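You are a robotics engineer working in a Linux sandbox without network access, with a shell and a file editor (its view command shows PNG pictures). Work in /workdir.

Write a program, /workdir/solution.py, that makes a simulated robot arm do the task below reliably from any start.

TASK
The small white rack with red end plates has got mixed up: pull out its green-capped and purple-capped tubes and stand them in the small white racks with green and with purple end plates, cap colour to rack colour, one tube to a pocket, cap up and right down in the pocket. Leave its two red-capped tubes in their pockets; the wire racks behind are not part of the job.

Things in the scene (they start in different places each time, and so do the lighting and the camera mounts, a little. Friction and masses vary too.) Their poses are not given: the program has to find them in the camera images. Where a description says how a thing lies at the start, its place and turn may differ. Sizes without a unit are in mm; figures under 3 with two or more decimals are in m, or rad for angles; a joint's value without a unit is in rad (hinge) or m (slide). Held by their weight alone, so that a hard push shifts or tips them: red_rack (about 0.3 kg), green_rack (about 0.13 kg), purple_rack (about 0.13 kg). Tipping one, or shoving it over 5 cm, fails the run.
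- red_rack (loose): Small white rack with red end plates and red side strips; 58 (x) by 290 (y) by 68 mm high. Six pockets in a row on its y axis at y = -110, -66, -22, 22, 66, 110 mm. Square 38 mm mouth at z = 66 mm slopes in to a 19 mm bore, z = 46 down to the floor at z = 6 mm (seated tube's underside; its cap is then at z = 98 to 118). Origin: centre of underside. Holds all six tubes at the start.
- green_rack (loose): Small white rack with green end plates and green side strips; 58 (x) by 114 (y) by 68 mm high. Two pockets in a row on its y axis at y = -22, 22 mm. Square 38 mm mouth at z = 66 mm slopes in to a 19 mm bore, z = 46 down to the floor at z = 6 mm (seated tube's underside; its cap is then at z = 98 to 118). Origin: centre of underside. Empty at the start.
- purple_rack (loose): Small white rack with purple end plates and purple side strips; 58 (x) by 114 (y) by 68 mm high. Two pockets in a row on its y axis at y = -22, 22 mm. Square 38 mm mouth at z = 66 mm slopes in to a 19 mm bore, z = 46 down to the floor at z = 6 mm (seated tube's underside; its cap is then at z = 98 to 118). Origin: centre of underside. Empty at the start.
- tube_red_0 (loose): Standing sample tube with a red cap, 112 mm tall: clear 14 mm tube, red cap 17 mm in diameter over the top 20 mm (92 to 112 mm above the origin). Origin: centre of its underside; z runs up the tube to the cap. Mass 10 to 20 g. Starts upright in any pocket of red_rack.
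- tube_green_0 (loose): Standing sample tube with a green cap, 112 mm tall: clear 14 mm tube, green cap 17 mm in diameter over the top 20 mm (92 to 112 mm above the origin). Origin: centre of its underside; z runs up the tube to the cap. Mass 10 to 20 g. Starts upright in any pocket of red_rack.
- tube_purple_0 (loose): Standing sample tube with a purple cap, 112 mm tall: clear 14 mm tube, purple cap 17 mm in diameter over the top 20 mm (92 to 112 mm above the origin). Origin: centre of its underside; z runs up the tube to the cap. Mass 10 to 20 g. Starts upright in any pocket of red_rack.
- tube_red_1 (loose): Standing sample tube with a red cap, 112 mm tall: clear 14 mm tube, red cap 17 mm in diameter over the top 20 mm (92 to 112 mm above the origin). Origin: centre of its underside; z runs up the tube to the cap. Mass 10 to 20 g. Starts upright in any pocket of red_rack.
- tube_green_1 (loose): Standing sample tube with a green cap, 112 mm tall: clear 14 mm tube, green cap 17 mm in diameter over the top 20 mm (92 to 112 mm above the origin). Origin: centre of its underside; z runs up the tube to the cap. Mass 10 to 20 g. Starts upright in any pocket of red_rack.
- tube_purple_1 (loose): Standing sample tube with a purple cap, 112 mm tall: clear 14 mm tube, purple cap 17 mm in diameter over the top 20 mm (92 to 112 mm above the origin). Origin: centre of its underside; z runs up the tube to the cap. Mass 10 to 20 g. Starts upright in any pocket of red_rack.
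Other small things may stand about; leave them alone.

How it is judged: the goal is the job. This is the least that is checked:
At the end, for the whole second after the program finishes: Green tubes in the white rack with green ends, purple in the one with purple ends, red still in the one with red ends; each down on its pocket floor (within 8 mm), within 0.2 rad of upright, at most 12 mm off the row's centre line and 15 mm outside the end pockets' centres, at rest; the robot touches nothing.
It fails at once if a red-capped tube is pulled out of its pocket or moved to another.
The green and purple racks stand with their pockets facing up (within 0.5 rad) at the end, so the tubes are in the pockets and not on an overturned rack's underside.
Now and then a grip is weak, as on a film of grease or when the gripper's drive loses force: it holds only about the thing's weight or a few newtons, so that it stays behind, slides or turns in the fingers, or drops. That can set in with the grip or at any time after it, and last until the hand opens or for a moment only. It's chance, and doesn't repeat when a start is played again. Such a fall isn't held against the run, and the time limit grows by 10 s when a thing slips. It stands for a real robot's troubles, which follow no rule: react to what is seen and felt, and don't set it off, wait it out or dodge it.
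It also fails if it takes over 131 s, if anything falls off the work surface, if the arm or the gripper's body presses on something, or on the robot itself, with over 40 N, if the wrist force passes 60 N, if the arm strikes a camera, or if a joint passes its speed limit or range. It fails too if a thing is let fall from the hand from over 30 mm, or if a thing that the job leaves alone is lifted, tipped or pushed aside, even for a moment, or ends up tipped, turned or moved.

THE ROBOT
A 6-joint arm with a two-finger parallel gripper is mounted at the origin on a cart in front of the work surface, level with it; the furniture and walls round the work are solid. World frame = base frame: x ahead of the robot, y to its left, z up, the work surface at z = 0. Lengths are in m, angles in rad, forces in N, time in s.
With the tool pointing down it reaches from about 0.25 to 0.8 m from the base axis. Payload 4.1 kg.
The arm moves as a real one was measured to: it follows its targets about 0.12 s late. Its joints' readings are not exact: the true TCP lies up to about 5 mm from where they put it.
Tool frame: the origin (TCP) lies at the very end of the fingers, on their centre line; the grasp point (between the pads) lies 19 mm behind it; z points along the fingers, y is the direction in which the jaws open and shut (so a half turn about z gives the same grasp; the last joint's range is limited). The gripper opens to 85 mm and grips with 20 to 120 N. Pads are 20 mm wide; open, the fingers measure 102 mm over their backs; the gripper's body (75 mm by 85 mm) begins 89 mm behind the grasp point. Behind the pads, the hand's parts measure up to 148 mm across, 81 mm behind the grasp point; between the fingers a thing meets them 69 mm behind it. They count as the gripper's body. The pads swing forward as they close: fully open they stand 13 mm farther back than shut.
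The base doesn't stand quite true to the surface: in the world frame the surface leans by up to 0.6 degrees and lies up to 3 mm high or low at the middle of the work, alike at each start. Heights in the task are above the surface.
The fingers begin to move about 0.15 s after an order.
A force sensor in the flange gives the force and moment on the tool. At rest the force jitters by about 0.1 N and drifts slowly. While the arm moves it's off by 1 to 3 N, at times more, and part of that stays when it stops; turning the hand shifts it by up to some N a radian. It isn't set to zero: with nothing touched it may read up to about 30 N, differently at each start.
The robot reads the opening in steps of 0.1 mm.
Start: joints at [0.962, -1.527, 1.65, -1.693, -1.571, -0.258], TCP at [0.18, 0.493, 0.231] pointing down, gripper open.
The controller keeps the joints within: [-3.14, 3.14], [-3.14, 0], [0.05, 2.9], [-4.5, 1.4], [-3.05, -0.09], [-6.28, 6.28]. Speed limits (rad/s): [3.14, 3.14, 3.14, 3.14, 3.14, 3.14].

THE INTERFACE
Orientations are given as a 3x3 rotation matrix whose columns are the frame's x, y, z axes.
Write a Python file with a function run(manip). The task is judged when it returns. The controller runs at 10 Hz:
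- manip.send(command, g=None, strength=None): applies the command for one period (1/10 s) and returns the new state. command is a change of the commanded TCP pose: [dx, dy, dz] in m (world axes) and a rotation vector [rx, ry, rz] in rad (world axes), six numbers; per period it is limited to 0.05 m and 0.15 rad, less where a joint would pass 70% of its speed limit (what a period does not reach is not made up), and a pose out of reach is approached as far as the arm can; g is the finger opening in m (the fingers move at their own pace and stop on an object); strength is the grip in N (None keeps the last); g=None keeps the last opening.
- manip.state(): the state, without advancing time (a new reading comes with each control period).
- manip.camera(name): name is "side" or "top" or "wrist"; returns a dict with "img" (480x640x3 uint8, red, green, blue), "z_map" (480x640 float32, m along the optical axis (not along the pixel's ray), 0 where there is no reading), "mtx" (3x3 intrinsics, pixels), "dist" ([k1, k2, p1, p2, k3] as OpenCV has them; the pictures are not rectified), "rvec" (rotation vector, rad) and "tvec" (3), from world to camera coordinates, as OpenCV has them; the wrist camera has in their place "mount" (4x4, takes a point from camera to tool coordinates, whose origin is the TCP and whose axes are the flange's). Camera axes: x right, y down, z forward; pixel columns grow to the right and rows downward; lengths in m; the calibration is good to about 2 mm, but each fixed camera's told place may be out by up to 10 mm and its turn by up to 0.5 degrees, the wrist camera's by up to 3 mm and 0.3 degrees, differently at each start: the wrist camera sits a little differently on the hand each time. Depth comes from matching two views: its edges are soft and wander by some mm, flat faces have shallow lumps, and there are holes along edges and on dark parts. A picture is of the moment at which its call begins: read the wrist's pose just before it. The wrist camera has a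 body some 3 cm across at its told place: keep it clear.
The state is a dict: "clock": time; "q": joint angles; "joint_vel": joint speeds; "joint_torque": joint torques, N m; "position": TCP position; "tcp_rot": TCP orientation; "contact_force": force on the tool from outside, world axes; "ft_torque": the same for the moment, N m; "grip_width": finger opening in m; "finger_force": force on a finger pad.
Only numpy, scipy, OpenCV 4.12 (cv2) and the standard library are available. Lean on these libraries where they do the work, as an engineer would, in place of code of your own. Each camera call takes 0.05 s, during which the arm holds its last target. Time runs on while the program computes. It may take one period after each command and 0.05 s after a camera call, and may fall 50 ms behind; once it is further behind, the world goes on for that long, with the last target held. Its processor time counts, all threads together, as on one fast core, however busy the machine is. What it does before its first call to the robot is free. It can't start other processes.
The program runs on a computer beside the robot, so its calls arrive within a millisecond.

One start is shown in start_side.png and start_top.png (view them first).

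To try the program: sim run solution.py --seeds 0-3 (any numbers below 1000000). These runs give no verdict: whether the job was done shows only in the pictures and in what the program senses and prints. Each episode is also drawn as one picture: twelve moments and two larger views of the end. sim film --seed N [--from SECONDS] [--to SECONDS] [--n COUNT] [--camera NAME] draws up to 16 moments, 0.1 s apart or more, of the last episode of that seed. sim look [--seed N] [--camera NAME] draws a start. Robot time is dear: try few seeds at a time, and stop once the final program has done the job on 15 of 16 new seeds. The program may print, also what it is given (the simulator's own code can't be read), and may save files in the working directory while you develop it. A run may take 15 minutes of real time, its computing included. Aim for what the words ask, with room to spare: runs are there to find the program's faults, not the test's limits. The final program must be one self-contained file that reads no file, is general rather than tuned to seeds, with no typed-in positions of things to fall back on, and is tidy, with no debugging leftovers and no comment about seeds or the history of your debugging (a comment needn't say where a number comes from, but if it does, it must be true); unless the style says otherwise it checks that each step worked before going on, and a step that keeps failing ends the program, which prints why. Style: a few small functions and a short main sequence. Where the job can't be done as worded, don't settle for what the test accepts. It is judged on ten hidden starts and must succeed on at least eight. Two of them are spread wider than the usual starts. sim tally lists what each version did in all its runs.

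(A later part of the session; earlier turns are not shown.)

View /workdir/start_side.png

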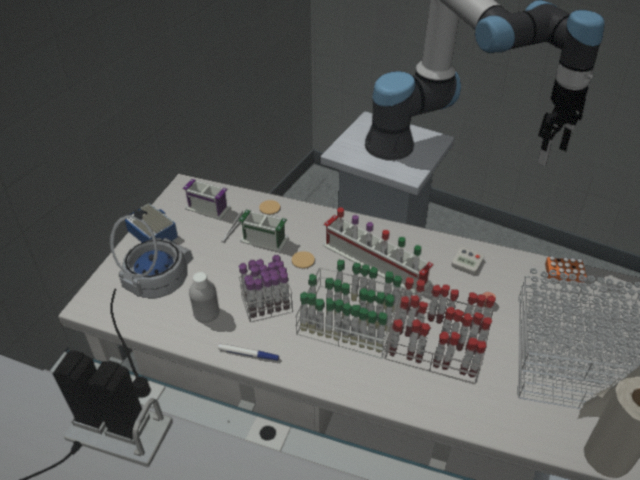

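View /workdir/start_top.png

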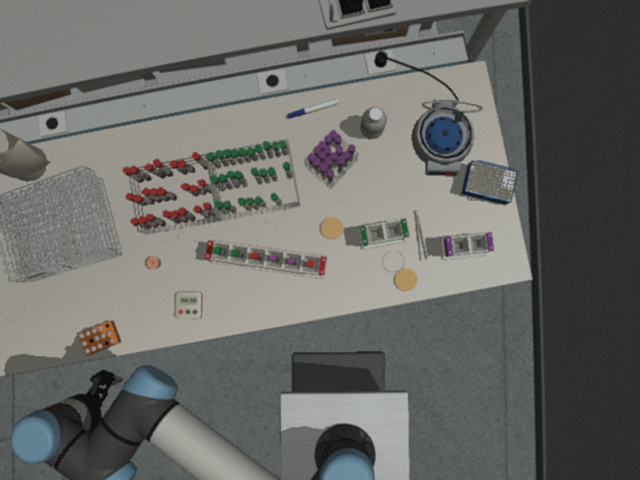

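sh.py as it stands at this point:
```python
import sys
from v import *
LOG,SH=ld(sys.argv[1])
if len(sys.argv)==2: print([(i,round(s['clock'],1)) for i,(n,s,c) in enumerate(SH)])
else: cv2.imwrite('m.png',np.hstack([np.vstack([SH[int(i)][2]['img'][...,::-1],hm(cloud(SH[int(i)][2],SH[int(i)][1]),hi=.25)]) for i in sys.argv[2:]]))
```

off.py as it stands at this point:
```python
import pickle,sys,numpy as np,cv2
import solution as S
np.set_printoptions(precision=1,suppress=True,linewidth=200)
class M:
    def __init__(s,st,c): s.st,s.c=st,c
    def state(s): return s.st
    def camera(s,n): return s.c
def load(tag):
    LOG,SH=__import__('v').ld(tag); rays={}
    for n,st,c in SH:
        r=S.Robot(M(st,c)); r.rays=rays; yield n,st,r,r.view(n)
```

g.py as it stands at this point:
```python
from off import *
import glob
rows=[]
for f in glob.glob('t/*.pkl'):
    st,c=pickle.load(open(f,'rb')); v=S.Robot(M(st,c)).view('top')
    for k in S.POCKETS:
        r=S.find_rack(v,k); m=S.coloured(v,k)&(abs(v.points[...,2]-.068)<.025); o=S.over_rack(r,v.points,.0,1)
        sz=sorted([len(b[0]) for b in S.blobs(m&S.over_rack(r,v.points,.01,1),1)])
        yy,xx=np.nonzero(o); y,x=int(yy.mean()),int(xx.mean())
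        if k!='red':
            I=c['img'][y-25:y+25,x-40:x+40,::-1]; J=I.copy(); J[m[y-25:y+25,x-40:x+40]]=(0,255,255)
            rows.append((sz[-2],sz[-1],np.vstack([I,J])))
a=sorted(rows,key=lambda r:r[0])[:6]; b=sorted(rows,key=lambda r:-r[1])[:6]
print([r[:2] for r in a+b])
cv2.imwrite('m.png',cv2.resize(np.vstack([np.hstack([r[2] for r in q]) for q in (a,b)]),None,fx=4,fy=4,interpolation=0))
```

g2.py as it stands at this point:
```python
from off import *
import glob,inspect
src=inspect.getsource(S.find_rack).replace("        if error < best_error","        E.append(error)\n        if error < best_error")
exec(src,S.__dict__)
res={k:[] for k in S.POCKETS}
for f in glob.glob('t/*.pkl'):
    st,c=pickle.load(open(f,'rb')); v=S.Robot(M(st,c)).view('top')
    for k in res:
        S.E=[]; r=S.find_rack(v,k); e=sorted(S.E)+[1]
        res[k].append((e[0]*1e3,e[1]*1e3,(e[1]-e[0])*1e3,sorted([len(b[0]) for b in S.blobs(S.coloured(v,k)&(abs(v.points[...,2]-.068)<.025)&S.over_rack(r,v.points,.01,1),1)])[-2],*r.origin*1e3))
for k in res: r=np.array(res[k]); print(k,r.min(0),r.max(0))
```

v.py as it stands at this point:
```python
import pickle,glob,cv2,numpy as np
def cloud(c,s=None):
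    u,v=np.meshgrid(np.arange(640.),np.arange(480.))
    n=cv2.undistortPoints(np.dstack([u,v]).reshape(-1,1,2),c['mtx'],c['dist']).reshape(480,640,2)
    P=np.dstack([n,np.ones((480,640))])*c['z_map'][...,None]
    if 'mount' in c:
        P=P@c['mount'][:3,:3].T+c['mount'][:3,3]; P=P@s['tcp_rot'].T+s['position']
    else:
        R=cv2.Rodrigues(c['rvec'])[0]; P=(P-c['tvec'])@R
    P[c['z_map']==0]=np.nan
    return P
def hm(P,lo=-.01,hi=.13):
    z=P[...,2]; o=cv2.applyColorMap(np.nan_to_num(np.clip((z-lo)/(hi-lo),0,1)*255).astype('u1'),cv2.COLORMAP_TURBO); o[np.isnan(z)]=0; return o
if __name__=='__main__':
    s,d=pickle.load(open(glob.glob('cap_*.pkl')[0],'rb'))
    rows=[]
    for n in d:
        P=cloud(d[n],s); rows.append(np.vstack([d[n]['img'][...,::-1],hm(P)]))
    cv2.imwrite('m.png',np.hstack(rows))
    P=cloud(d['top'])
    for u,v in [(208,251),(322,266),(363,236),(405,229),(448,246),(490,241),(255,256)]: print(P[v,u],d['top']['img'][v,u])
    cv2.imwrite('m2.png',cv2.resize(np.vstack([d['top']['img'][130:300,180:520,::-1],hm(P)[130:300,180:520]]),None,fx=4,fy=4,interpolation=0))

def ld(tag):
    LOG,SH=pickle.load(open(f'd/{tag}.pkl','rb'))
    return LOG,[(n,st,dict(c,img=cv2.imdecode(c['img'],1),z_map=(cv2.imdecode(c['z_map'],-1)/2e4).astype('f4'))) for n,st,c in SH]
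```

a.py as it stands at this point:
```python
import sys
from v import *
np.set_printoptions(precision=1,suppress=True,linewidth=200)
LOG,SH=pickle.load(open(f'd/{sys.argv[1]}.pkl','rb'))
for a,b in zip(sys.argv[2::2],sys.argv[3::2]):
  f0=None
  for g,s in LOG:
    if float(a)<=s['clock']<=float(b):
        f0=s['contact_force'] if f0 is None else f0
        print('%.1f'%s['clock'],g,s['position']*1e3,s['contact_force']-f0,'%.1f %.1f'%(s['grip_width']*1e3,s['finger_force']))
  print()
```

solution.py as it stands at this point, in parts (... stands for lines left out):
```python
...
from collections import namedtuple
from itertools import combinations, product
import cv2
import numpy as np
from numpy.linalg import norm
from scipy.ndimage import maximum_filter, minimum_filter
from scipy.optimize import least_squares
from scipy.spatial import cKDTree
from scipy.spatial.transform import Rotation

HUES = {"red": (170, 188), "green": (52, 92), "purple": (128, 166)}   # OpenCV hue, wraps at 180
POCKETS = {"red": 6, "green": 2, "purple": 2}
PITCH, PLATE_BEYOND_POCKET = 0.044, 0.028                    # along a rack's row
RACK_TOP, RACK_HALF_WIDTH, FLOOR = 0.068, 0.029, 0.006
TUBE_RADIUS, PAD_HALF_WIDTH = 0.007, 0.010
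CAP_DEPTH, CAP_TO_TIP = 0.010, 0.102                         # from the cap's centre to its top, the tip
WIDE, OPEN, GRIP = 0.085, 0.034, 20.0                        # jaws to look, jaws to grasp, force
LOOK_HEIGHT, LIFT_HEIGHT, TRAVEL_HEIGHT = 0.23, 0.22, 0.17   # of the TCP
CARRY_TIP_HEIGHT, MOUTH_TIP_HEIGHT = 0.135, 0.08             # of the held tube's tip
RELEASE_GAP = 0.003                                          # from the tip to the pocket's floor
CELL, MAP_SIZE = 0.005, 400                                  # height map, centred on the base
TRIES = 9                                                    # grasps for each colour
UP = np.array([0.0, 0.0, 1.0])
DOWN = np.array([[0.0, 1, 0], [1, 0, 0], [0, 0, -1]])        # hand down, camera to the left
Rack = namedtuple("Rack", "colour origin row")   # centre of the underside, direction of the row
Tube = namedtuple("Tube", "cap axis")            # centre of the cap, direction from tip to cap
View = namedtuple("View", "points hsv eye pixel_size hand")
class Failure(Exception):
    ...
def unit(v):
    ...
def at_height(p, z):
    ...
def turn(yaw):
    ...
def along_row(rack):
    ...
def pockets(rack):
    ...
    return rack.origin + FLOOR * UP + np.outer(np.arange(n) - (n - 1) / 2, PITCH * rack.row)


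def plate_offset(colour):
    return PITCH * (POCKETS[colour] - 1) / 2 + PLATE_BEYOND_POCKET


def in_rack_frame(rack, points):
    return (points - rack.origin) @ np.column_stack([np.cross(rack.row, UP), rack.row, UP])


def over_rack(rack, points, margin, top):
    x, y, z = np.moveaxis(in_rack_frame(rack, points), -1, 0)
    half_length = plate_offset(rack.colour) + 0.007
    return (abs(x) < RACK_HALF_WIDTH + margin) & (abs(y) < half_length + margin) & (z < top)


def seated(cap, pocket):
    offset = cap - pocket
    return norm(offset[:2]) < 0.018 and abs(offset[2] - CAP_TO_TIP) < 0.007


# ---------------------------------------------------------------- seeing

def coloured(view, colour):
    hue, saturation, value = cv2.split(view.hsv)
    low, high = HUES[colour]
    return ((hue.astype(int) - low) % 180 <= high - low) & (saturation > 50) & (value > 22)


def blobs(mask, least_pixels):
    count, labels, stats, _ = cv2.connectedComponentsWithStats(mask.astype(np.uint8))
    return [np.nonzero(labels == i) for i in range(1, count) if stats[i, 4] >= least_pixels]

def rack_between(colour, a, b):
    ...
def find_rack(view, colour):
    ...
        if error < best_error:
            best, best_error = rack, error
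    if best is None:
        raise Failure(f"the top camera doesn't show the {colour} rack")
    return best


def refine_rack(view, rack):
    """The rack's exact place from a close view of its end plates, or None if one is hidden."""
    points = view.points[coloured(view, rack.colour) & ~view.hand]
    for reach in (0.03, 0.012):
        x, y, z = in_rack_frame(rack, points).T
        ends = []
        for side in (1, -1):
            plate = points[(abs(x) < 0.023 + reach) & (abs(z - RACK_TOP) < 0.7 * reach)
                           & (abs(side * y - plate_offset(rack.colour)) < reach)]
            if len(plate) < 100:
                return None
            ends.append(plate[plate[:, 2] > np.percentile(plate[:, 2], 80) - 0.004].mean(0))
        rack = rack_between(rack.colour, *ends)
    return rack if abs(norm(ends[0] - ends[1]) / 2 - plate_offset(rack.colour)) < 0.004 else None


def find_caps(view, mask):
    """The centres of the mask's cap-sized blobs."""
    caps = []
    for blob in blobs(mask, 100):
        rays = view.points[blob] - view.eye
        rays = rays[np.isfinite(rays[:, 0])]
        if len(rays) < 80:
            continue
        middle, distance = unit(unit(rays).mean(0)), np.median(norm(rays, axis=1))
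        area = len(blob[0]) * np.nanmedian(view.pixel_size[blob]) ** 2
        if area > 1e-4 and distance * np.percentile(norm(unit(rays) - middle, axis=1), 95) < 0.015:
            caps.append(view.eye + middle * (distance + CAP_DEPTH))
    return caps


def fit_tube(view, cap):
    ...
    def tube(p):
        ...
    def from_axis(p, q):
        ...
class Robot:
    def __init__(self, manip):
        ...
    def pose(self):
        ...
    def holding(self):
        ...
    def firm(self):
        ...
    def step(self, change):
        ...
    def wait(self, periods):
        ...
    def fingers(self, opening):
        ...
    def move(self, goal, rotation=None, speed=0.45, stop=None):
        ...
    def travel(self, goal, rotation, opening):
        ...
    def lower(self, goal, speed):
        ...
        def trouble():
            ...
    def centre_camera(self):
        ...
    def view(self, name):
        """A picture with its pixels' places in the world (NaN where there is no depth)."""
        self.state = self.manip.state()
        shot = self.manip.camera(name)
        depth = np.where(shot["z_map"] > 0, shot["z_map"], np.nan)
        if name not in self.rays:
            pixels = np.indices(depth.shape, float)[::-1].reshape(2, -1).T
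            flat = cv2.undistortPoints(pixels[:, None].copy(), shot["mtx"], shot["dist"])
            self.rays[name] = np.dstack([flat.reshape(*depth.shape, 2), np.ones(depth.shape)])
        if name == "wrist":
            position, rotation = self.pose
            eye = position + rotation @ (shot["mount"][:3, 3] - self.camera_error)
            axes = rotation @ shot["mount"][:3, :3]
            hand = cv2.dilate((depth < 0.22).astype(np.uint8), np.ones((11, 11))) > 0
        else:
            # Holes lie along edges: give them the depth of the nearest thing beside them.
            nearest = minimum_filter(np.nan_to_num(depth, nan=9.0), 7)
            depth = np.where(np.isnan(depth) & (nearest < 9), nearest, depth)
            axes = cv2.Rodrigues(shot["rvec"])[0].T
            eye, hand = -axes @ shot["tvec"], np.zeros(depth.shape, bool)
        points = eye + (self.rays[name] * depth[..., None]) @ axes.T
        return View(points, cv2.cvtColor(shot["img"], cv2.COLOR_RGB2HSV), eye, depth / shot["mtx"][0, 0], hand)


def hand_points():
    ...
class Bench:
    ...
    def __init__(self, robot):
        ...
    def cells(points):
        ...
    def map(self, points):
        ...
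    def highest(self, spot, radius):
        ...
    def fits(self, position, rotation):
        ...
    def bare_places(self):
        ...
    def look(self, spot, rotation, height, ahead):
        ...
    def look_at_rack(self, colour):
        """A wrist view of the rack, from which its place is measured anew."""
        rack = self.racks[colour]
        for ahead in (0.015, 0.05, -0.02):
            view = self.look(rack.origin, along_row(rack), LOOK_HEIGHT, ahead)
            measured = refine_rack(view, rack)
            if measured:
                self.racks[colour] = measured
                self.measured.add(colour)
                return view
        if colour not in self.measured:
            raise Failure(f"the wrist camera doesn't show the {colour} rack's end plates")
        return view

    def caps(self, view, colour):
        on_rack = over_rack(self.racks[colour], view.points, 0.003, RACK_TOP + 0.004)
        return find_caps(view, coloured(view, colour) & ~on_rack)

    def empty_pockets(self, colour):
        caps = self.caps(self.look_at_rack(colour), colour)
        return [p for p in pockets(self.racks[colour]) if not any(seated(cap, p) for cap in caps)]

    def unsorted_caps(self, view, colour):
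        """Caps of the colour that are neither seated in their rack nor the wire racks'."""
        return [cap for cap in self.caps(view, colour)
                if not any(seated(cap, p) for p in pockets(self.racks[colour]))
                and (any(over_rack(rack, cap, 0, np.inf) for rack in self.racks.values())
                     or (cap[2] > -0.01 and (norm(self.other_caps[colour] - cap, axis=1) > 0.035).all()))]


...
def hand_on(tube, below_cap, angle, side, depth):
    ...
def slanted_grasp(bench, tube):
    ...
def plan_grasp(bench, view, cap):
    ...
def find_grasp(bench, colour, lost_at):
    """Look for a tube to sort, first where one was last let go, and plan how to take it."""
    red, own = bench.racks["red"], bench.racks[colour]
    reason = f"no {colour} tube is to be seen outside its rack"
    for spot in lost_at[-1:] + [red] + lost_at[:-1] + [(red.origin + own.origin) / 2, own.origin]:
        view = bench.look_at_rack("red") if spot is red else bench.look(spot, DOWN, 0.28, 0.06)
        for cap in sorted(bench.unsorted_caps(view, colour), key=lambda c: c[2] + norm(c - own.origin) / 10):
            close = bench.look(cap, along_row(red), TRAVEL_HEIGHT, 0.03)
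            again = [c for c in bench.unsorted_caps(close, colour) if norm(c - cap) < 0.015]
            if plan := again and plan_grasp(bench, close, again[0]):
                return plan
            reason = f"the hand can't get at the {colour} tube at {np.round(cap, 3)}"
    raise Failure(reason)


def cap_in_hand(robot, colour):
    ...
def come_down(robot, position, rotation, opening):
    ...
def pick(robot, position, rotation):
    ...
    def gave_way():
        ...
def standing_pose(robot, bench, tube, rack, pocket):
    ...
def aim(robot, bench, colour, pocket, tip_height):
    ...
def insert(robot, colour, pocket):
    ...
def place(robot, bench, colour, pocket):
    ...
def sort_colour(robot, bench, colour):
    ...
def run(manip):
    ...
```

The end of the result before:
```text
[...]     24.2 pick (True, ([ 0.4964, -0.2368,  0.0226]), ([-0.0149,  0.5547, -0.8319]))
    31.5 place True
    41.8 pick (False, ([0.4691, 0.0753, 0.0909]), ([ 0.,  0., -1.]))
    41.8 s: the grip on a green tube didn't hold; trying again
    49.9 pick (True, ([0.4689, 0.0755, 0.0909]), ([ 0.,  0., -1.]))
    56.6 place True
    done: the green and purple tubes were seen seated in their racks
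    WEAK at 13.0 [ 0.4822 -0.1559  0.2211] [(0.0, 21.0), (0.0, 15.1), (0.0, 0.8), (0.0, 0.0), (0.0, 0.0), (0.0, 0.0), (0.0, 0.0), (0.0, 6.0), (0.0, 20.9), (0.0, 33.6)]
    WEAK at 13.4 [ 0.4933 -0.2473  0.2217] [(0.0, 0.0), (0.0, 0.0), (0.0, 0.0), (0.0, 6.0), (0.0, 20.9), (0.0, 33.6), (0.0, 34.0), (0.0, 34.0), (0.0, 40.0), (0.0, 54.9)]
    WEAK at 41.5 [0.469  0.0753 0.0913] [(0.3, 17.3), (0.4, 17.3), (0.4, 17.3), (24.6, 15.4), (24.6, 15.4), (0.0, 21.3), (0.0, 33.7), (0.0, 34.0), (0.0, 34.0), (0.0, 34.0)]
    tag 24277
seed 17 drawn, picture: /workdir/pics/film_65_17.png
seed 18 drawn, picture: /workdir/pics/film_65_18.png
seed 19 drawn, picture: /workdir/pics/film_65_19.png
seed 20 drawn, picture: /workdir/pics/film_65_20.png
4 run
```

```bash
cd /workdir; sim run solution.py --seeds 300-307 | grep -v "printed"
```

```text
seed 300: ran (70.32 s, 1.02 s of it while the program computed)
  peaks (forces smoothed over 0.04 s; joint_speed as a share of its limit): {'wrist_N': 2.21, 'joint_speed': 0.41}
    done: the green and purple tubes were seen seated in their racks
seed 301: ran (11.2 s, 0.85 s of it while the program computed)
  peaks (forces smoothed over 0.04 s; joint_speed as a share of its limit): {'wrist_N': 1.65, 'joint_speed': 0.3}
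    stopped: the hand can't get at the green tube at [0.38  0.301 0.106]
seed 302: ran (75.59 s, 1.89 s of it while the program computed)
  peaks (forces smoothed over 0.04 s; joint_speed as a share of its limit): {'wrist_N': 1.9, 'joint_speed': 0.47}
    done: the green and purple tubes were seen seated in their racks
seed 303: ran (72.59 s, 1.29 s of it while the program computed)
  peaks (forces smoothed over 0.04 s; joint_speed as a share of its limit): {'wrist_N': 1.93, 'joint_speed': 0.44}
    done: the green and purple tubes were seen seated in their racks
seed 304: ran (76.09 s, 0.69 s of it while the program computed)
  peaks (forces smoothed over 0.04 s; joint_speed as a share of its limit): {'wrist_N': 1.91, 'joint_speed': 0.41}
    done: the green and purple tubes were seen seated in their racks
seed 305: ran (68.76 s, 0.56 s of it while the program computed)
  peaks (forces smoothed over 0.04 s; joint_speed as a share of its limit): {'wrist_N': 1.94, 'joint_speed': 0.39}
    done: the green and purple tubes were seen seated in their racks
seed 306: ran (70.01 s, 1.31 s of it while the program computed)
  peaks (forces smoothed over 0.04 s; joint_speed as a share of its limit): {'wrist_N': 2.2, 'joint_speed': 0.46}
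    done: the green and purple tubes were seen seated in their racks
seed 307: ran (75.31 s, 1.11 s of it while the program computed)
  peaks (forces smoothed over 0.04 s; joint_speed as a share of its limit): {'wrist_N': 2.12, 'joint_speed': 0.47}
    done: the green and purple tubes were seen seated in their racks
seed 300 drawn, picture: /workdir/pics/film_73_300.png
seed 301 drawn, picture: /workdir/pics/film_73_301.png
seed 302 drawn, picture: /workdir/pics/film_73_302.png
seed 303 drawn, picture: /workdir/pics/film_73_303.png
seed 304 drawn, picture: /workdir/pics/film_73_304.png
seed 305 drawn, picture: /workdir/pics/film_73_305.png
seed 306 drawn, picture: /workdir/pics/film_73_306.png
seed 307 drawn, picture: /workdir/pics/film_73_307.png
8 run
```

```bash
cd /workdir; cat solution.py tail.py > dbg.py; sim run dbg.py --seeds 301 | sed 's/array//g' | tee o.txt; T=$(grep tag o.txt | awk '{print $2}'); python3 sh.py $T; python3 sh.py $T 1 3 4
cat > g.py <<E
from off import *
for n,st,r,v in load('$T'):
    print(round(st['clock'],1),st['position']*1e3,[c*1e3 for c in S.find_caps(v,S.coloured(v,'green')) if c[0]<.5])
    if n=='wrist':
      for b in S.blobs(S.coloured(v,'green'),100):
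        P=v.points[b]; P=P[np.isfinite(P[:,0])]
        if len(P) and np.median(P[:,0])<.5:
            rays=P-v.eye; m=S.unit(S.unit(rays).mean(0)); d=np.median(np.linalg.norm(rays,axis=1))
            print('    ',len(P),np.median(P,0)*1e3,round(d*1e3*np.percentile(np.linalg.norm(S.unit(rays)-m,axis=1),95),1),np.percentile(v.hsv[b],[5,50,95],axis=0).T.tolist())
E
python3 g.py
```

View /workdir/m.png

```text
seed 301: ran (10.92 s, 0.57 s of it while the program computed)
  peaks (forces smoothed over 0.04 s; joint_speed as a share of its limit): {'wrist_N': 1.66, 'joint_speed': 0.3}
  printed:
    3.9 refine_rack ('green', ([ 0.6598, -0.1145,  0.0021]), 'moved', ([-0.6, 12.5, -2.6]), -0.293)
    5.8 refine_rack ('red', ([ 0.3983,  0.1905, -0.0003]), 'moved', ([-0.8, 12. ,  0.1]), 0.004)
    stopped: the hand can't get at the green tube at [0.38  0.301 0.106]
    tag 52519
seed 301 drawn, picture: /workdir/pics/film_74_301.png
1 run
[(0, 0.0), (1, 0.1), (2, 3.9), (3, 5.7), (4, 6.7), (5, 8.4), (6, 9.6)]
0.0 [180.4 493.  231.2] [array([382.2, 295.5, 104.9]), array([395.8, 205.9, 107.8])]
     452 [378.2 302.1 113.5] 11.2 [[58.0, 66.0, 69.0], [78.0, 118.0, 147.0], [54.0, 78.0, 118.0]]
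     434 [393.  212.7 114.1] 11.8 [[60.400000000000006, 69.0, 71.0], [86.4, 150.0, 173.0], [45.0, 70.0, 112.0]]
0.1 [180.4 493.  231.2] []
3.9 [ 654.  -140.5  230. ] []
5.7 [401.4 163.7 230. ] [array([378.4, 300.5, 106.3])]
     445 [379.3 299.  116.1] 8.3 [[54.8, 64.0, 66.19999999999999], [73.0, 107.0, 117.19999999999999], [69.0, 110.0, 118.0]]
6.7 [384.6 271.1 170. ] [array([393.4, 208.5, 107.9])]
     633 [393.4 213.8 118.4] 10.5 [[54.0, 64.0, 67.0], [67.0, 105.0, 123.0], [63.0, 100.0, 111.0]]
8.4 [529.5 -27.9 280. ] []
9.6 [ 659.8 -174.5  279.9] []
```

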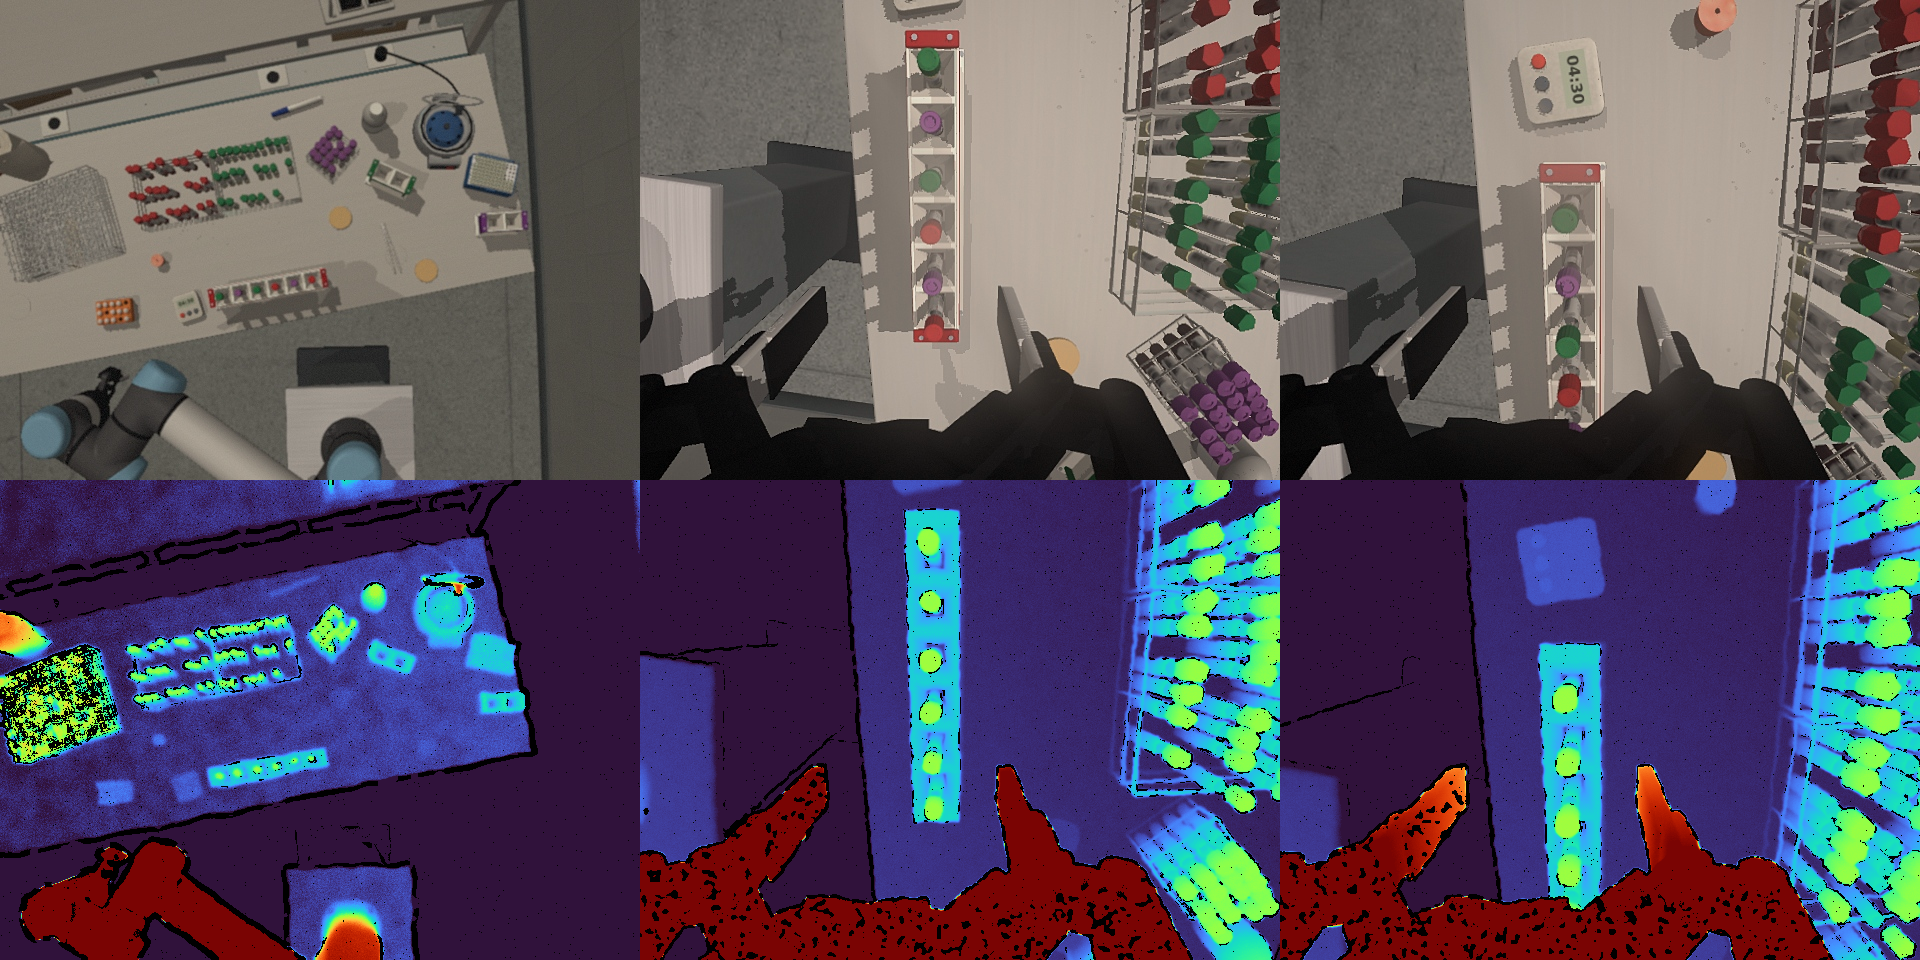

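```bash
cd /workdir; cat > h.py <<'E'
from off import *
import glob,os,v as V
def bal(img):
    px=img[::4,::4].reshape(-1,3); w=np.median(px[px.max(1)>=np.median(px.max(1))],axis=0)
    return cv2.transform(img,np.diag(w.mean()/w)),w
for f in sorted(glob.glob('d/*.pkl')):
    tag=f[2:-4]; L,SH=V.ld(tag); b=None; out={}
    for (n,st,r,v),(_,_,c) in zip(load(tag),SH):
        if n=='top': b=S.Bench(r); continue
        if b is None or st['clock']>8: continue
        k=b.racks['red']
        if np.linalg.norm(st['position'][:2]-k.origin[:2])>.05 or st['position'][2]<.22: continue
        I,w=bal(c['img']); h2=cv2.cvtColor(I,cv2.COLOR_RGB2HSV); s=''
        top=S.over_rack(k,v.points,.01,.13)&(v.points[...,2]>.112)
        for bl in S.blobs(cv2.erode(top.astype('u1'),np.ones((3,3))),80):
            a=np.median(v.hsv[bl],0); d=np.median(h2[bl],0)
            s+=' | %3d %3d > %3d %3d'%(a[0],a[1],d[0],d[1])
        bg=(abs(v.points[...,2])<.004); print(tag,w,s,'bgS99',np.percentile(h2[bg][:,1],[50,99])); break
E
python3 h.py
```

```text
24277 [155. 147. 137.]  | 154  94 > 144  96 |   1 169 >   0 160 |  67 126 >  71 133 |   1 169 >   0 159 | 155  92 > 145  92 |  65 117 >  70 125 bgS99 [ 2. 11.]
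28428 [200. 192. 185.]  | 150 101 > 145 107 |   0 186 >   0 182 |  70 164 >  72 168 | 150 101 > 145 106 |  70 162 >  72 165 |   0 186 >   0 182 bgS99 [ 1. 10.]
38308 [170. 158. 151.]  |  70 162 >  72 168 | 154 105 > 145 104 | 154 105 > 145 103 |  70 161 >  72 167 |   0 186 > 179 180 |   0 187 > 179 181 bgS99 [ 3. 98.]
38857 [164. 153. 139.]  |  69 162 >  72 169 |   1 192 >   0 183 | 157 106 > 145 105 |   0 188 > 179 179 | 157 106 > 145 106 |  69 163 >  72 169 bgS99 [ 2. 98.]
40226 [177. 167. 157.]  |   0 173 > 179 165 |  67 124 >  71 131 |   1 169 >   1 161 |  64  97 >  70 106 | 156  86 > 145  86 | 155  86 > 145  86 bgS99 [ 2. 12.]
52519 [177. 165. 153.]  |  65 109 >  70 118 | 158  86 > 145  83 |  53  57 >  68  55 |   3 118 >   0  98 | 160  81 > 146  76 |   1 160 > 179 148 bgS99 [ 3. 18.]
54090 [182. 176. 166.]  | 155  86 > 147  87 |  65 108 >  70 113 |   1 156 >   0 149 |   0 170 >   1 165 | 155  91 > 147  91 |  61  76 >  68  79 bgS99 [ 4. 13.]
54674 [195. 184. 173.]  |   0 185 > 179 179 |  68 131 >  71 138 |  60  63 >  70  72 | 156  87 > 145  86 |   0 180 > 179 174 | 154 104 > 145 107 bgS99 [ 3. 20.]
59649 [188. 173. 154.]  | 159 107 > 146 104 |  68 162 >  72 169 |   0 189 > 179 179 | 159 110 > 145 106 |  68 162 >  72 169 |   0 189 > 179 180 bgS99 [ 2. 20.]
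60565 [169. 158. 147.]  |  64 102 >  70 112 | 160  68 > 144  65 |   2 135 >   1 120 |   2 143 >   0 129 |  62  80 >  69  90 | 160  73 > 146  68 bgS99 [ 3. 20.]
63081 [173. 161. 147.]  | 156 106 > 145 105 | 157 105 > 145 104 bgS99 [ 2. 18.]
63108 [181. 174. 165.]  |  68 131 >  70 136 | 152  93 > 144  97 |   0 159 >   0 153 |  68 119 >  70 123 |   0 170 >   1 165 | 153  87 > 145  92 bgS99 [ 2. 16.]
```

```bash
cd /workdir; python3 - <<'E'
s=open('solution.py').read()
def R(a,b):
    global s
    assert s.count(a)==1,a
    s=s.replace(a,b)
R('{"red": (170, 188), "green": (52, 92), "purple": (128, 166)}','{"red": (170, 188), "green": (54, 86), "purple": (130, 160)}')
R('''def coloured(view, colour):
    hue, saturation, value = cv2.split(view.hsv)
    low, high = HUES[colour]
    return ((hue.astype(int) - low) % 180 <= high - low) & (saturation > 50) & (value > 22)
''','''def balanced_hsv(image):
    """Hue, saturation and value with the light's tint taken out: the brighter half counts as grey."""
    sample = image[::4, ::4].reshape(-1, 3)
    grey = np.median(sample[sample.max(1) >= np.median(sample.max(1))], axis=0)
    return cv2.cvtColor(cv2.transform(image, np.diag(grey.mean() / grey)), cv2.COLOR_RGB2HSV)


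def coloured(view, colour):
    hue, saturation, value = cv2.split(view.hsv.astype(np.int32))
    low, high = HUES[colour]
    return ((hue - low) % 180 <= high - low) & (saturation > 34) & (saturation * value > 8 * 255)
''')
R('cv2.cvtColor(shot["img"], cv2.COLOR_RGB2HSV)','balanced_hsv(shot["img"])')
open('solution.py','w').write(s)
E
python3 g2.py; cat > k.py <<'E'
from off import *
import glob
rows=[]
def paint(img,v):
    J=img[...,::-1].copy()
    for k,col in zip(S.POCKETS,[(0,0,255),(0,255,0),(255,0,255)]): J[S.coloured(v,k)]=col
    return J
for f in glob.glob('t/*.pkl'):
    st,c=pickle.load(open(f,'rb')); v=S.Robot(M(st,c)).view('top'); J=paint(c['img'],v)[100:340,130:550]
    rows.append(((J==(255,0,255)).all(2).sum(),J))
rows.sort(key=lambda r:r[0]); print([r[0] for r in rows])
import v as V
W=[]
for tag,idx in [('52519',[2,3,4]),('60565',[3,10,11])]:
    L,SH=V.ld(tag)
    for i,(n,st,r,v) in enumerate(load(tag)):
        if i in idx: W.append(paint(SH[i][2]['img'],v))
top=cv2.resize(np.hstack([r[1] for r in rows[:1]+rows[-3:]]),(1920,274))
cv2.imwrite('m.png',np.vstack([top,np.hstack(W[:3]),np.hstack(W[3:])]))
E
python3 k.py
```

View /workdir/m.png

```text
red [  7.8  23.5   6.5  76.  374.5  49.6 -10.3] [ 21.1  63.8  51.6 122.  515.4 323.7  12.5]
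green [   6.6   21.6   12.3   65.   442.  -401.8   -8.9] [  15.5 1000.   985.   107.   664.4  -10.5   15.6]
purple [   7.    39.4   28.7   71.   450.8 -394.7   -8.5] [  17.8 1000.   990.   112.   636.2  -25.2   16.2]
[np.int64(1275), np.int64(1285), np.int64(1286), np.int64(1288), np.int64(1293), np.int64(1309), np.int64(1320), np.int64(1322), np.int64(1327), np.int64(1340), np.int64(1352), np.int64(1361), np.int64(1362), np.int64(1366), np.int64(1367), np.int64(1369), np.int64(1372), np.int64(1372), np.int64(1373), np.int64(1374), np.int64(1379), np.int64(1380), np.int64(1380), np.int64(1380), np.int64(1383), np.int64(1389), np.int64(1403), np.int64(1408), np.int64(1411), np.int64(1421)]
```

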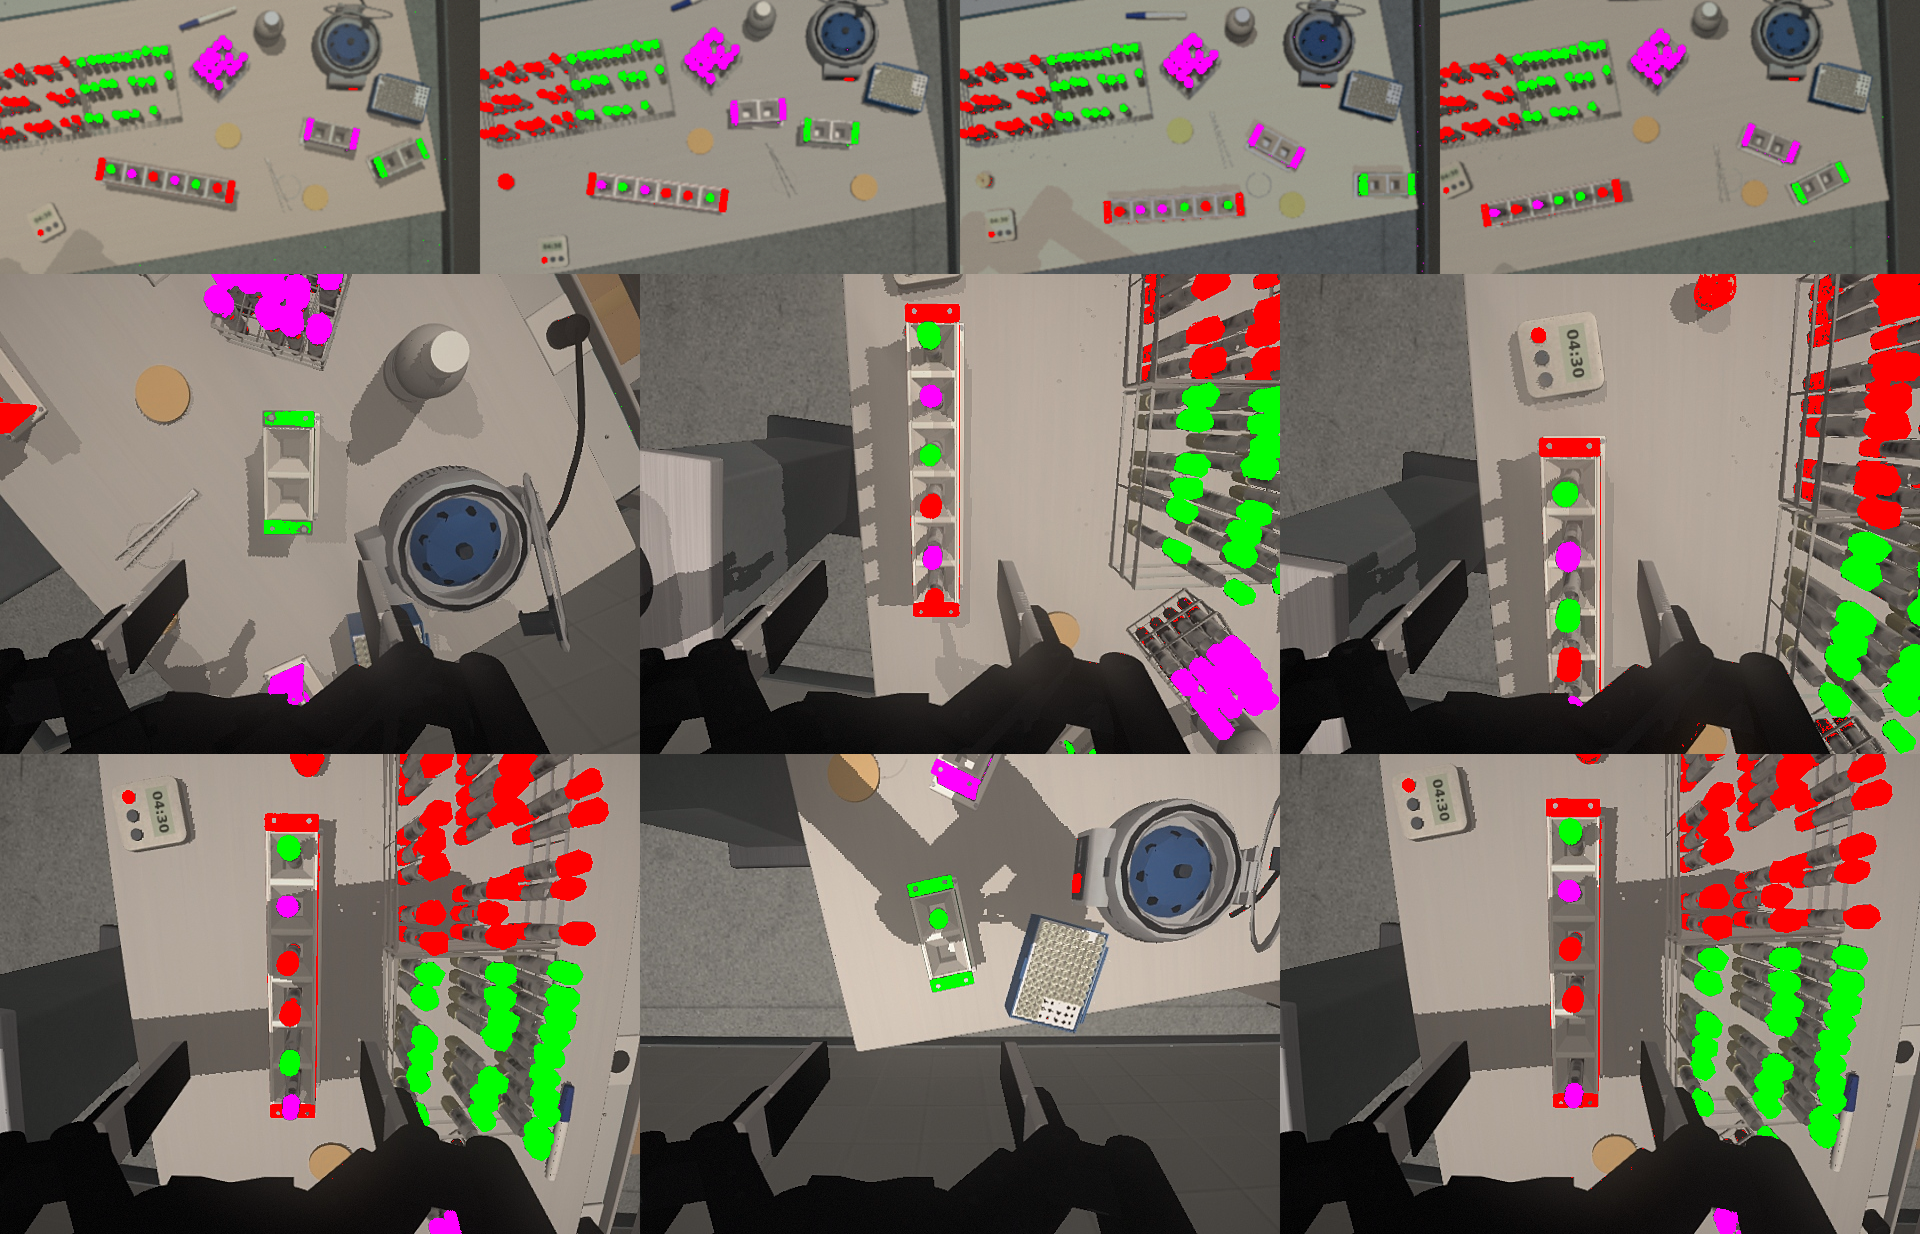

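```bash
cd /workdir; python3 - <<'E'
s=open('solution.py').read()
def R(a,b):
    global s
    assert s.count(a)==1,a
    s=s.replace(a,b)
def B(a,b,new):
    global s
    i=s.index(a); j=s.index(b,i); s=s[:i]+new+s[j:]
R("saturation > 34","saturation > 30")
B("def in_rack_frame","def over_rack",'''def rack_axes(rack):
    return np.column_stack([np.cross(rack.row, UP), rack.row, UP])


def in_rack_frame(rack, points):
    return (points - rack.origin) @ rack_axes(rack)


''')
B("def refine_rack","def find_caps",'''def refine_rack(view, rack):
    """The rack's exact place from a close view of its end plates, or None if one isn't seen whole."""
    points = view.points[coloured(view, rack.colour) & ~view.hand]
    for reach in (0.03, 0.012):
        local = in_rack_frame(rack, points)
        x, y, z = local.T
        ends, widths = [], []
        for side in (1, -1):
            plate = local[(abs(x) < 0.023 + reach) & (abs(z - RACK_TOP) < 0.7 * reach)
                          & (abs(side * y - plate_offset(rack.colour)) < reach)]
            if len(plate) < 100:
                return None
            top = plate[plate[:, 2] > np.percentile(plate[:, 2], 80) - 0.004]
            left, right = np.percentile(top[:, 0], [2, 98])
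            ends.append(rack.origin + rack_axes(rack) @ np.r_[(left + right) / 2, top[:, 1:].mean(0)])
            widths.append(right - left)
        rack = rack_between(rack.colour, *ends)
    whole = min(widths) > 0.035 and abs(norm(ends[0] - ends[1]) / 2 - plate_offset(rack.colour)) < 0.004
    return rack if whole else None


''')
R("for ahead in (0.015, 0.05, -0.02):","for ahead in (0.015, 0.06, -0.03):")
B("    def empty_pockets","    def unsorted",'''    def empty_pockets(self, colour):
        """The rack's pockets that show no cap at a seated tube's height, in colour or in depth."""
        caps = self.caps(self.look_at_rack(colour), colour)
        return [p for p in pockets(self.racks[colour]) if not any(seated(cap, p) for cap in caps)
                and abs(self.highest(p, CELL) - p[2] - CAP_TO_TIP - CAP_DEPTH) > 0.005]

''')
B("        for cap in sorted(bench.unsorted","            again =",'''        caps = sorted(bench.unsorted_caps(view, colour), key=lambda c: c[2] + norm(c - own.origin) / 10)
        for cap, ahead in product(caps, (0.03, 0.08)):
            close = bench.look(cap, along_row(red), TRAVEL_HEIGHT, ahead)
''')
R("[(red.origin + own.origin) / 2, own.origin]","list(np.linspace(red.origin, own.origin, 3))")
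open('solution.py','w').write(s)
E
cat > l.py <<'E'

def _run(m):
    r=Robot(m); r.centre_camera(); b=Bench(r)
    for k in ('red','green','purple'):
        v=b.look_at_rack(k); w=over_rack(b.racks[k],v.points,-.016,.07)&(v.points[...,2]>.03)
        print('  white S',np.percentile(v.hsv[w][:,1],[50,95]),'false',{c:round(float(coloured(v,c)[w].mean()),3) for c in POCKETS},[len(b.unsorted_caps(v,c)) for c in ('green','purple')])
E
cat solution.py tail.py l.py > dbg3.py; sim run dbg3.py --seeds 5-6 | sed 's/array//g' | grep -v "peaks\|printed\|drawn"; sim run dbg3.py --seeds 301 | sed 's/array//g' | grep -v "peaks\|printed\|drawn"
cat > g.py <<'E'
from off import *
import glob
# repeatability of the rack fit on recorded views
for f in sorted(glob.glob('d/*.pkl')):
    b=None; o=[]
    for n,st,r,v in load(f[2:-4]):
        if n=='top': b=S.Bench(r); continue
        if b is None or st['grip_width']<.08 or abs(st['position'][2]-.23)>.002: continue
        for k,rk in b.racks.items():
            if np.linalg.norm(st['position'][:2]-rk.origin[:2])<.05:
                q=S.refine_rack(v,rk); o.append(k[0]+(':None' if q is None else ':%.1f,%.1f,%.3f'%(q.origin[0]*1e3,q.origin[1]*1e3,q.row[0])))
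                if q: b.racks[k]=q
    print(f,*sorted(o,key=lambda a:a[0]))
E
python3 g.py
```

```text
seed 5: ran (7.83 s, 0.98 s of it while the program computed)
    2.8 refine_rack ('red', ([ 0.4452,  0.2969, -0.0018]), 'moved', ([-8.2,  1.2,  1.8]), 0.002)
      white S [15. 40.] false {'red': 0.006, 'green': 0.002, 'purple': 0.0} [2, 2]
    5.4 refine_rack ('green', ([ 0.5348, -0.3265,  0.0027]), 'moved', ([1. , 4.6, 5.4]), -0.042)
      white S [25. 29.] false {'red': 0.021, 'green': 0.0, 'purple': 0.0} [0, 0]
    6.5 refine_rack ('purple', ([ 0.6328, -0.1898,  0.0018]), 'moved', ([-1.6,  4.6,  6.5]), 0.01)
      white S [16. 43.] false {'red': 0.0, 'green': 0.0, 'purple': 0.0} [0, 0]
    tag 50278
seed 6: ran (6.77 s, 0.32 s of it while the program computed)
    2.3 refine_rack ('red', ([0.4696, 0.2315, 0.0025]), 'moved', ([-3.1,  4.6,  1. ]), 0.015)
      white S [ 4. 31.] false {'red': 0.018, 'green': 0.001, 'purple': 0.005} [2, 2]
    4.3 refine_rack ('green', ([ 0.5277, -0.1865,  0.0053]), 'moved', ([-6.3,  6. ,  1.2]), 0.021)
      white S [ 3. 29.] false {'red': 0.0, 'green': 0.0, 'purple': 0.0} [0, 0]
    5.4 refine_rack ('purple', ([ 0.6631, -0.129 ,  0.005 ]), 'moved', ([-5.8,  5.1,  3.7]), 0.008)
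      white S [5.  8.5] false {'red': 0.0, 'green': 0.0, 'purple': 0.0} [0, 0]
    tag 17158
2 run
seed 301: ran (7.06 s, 0.41 s of it while the program computed)
    2.4 refine_rack ('red', ([ 0.3973,  0.1905, -0.0002]), 'moved', ([-1.8, 11.8,  0.2]), 0.001)
      white S [ 5. 10.] false {'red': 0.001, 'green': 0.0, 'purple': 0.003} [2, 2]
    4.2 refine_rack ('green', ([ 0.6603, -0.1143,  0.0021]), 'moved', ([ 0. , 12.5, -2.1]), -0.013)
      white S [3. 7.] false {'red': 0.0, 'green': 0.0, 'purple': 0.0} [0, 0]
    5.8 refine_rack ('purple', ([ 0.545 , -0.3839,  0.0042]), 'moved', ([-1.9, 16.3, -1.9]), 0.009)
      white S [7. 9.] false {'red': 0.0, 'green': 0.0, 'purple': 0.0} [0, 0]
    tag 52519
1 run
d/17158.pkl g:527.4,-186.5,0.158 p:662.9,-129.1,-0.349 r:469.3,231.5,0.042
d/24277.pkl g:516.1,-369.1,-0.471 g:515.6,-369.3,-0.464 g:515.9,-369.1,-0.463 g:515.8,-369.3,-0.466 r:467.4,53.4,-0.010 r:466.6,53.3,-0.007
d/28428.pkl g:635.1,-117.2,0.370 g:635.2,-117.1,0.373 g:635.0,-117.2,0.371 g:635.1,-117.3,0.367 r:381.9,312.0,0.117 r:381.9,312.1,0.119
d/38308.pkl g:576.8,-263.7,0.369 g:576.9,-263.8,0.357 g:576.9,-263.7,0.362 r:491.6,51.5,0.169 r:491.9,51.6,0.169
d/38857.pkl g:573.9,-98.8,-0.343 g:574.0,-99.2,-0.348 g:574.2,-99.0,-0.348 r:489.2,118.7,0.122 r:489.3,118.4,0.125
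d/40226.pkl g:577.9,-122.5,-0.357 g:577.5,-122.6,-0.348 g:577.5,-122.5,-0.353 g:577.6,-122.7,-0.349 r:415.3,225.0,0.056 r:415.1,224.8,0.057
d/50278.pkl g:534.5,-326.3,0.443 p:632.4,-189.7,0.263 r:444.8,296.8,0.077
d/52519.pkl g:659.2,-113.7,0.443 p:543.5,-384.0,-0.031 r:395.8,190.2,-0.154
d/54090.pkl g:487.6,-384.7,0.151 g:487.2,-384.7,0.157 g:487.4,-384.8,0.151 g:487.3,-384.8,0.155 r:409.1,299.7,0.162 r:408.9,299.7,0.164
d/54674.pkl g:479.7,-376.5,-0.030 g:479.0,-376.6,-0.041 g:479.0,-376.5,-0.039 g:479.3,-376.6,-0.036 r:438.0,203.9,0.164 r:438.5,203.9,0.162
d/59649.pkl g:508.3,-317.2,-0.105 g:508.4,-317.3,-0.110 g:508.0,-317.2,-0.113 g:508.3,-317.2,-0.111 r:466.6,209.6,0.052 r:467.2,209.7,0.050
d/60565.pkl g:536.9,-320.6,-0.224 g:536.6,-320.9,-0.209 g:536.6,-320.8,-0.213 r:488.9,264.1,-0.129 r:488.5,264.3,-0.129
d/63081.pkl g:541.6,-349.6,-0.069 g:None g:None g:None g:541.8,-349.4,-0.080 g:541.7,-349.5,-0.071 r:432.3,226.9,0.153 r:432.1,226.9,0.150
d/63108.pkl g:563.3,-29.5,0.477 g:563.0,-29.4,0.471 g:562.9,-29.4,0.476 g:563.0,-29.6,0.471 r:441.0,140.8,0.085 r:442.4,140.7,0.087
```

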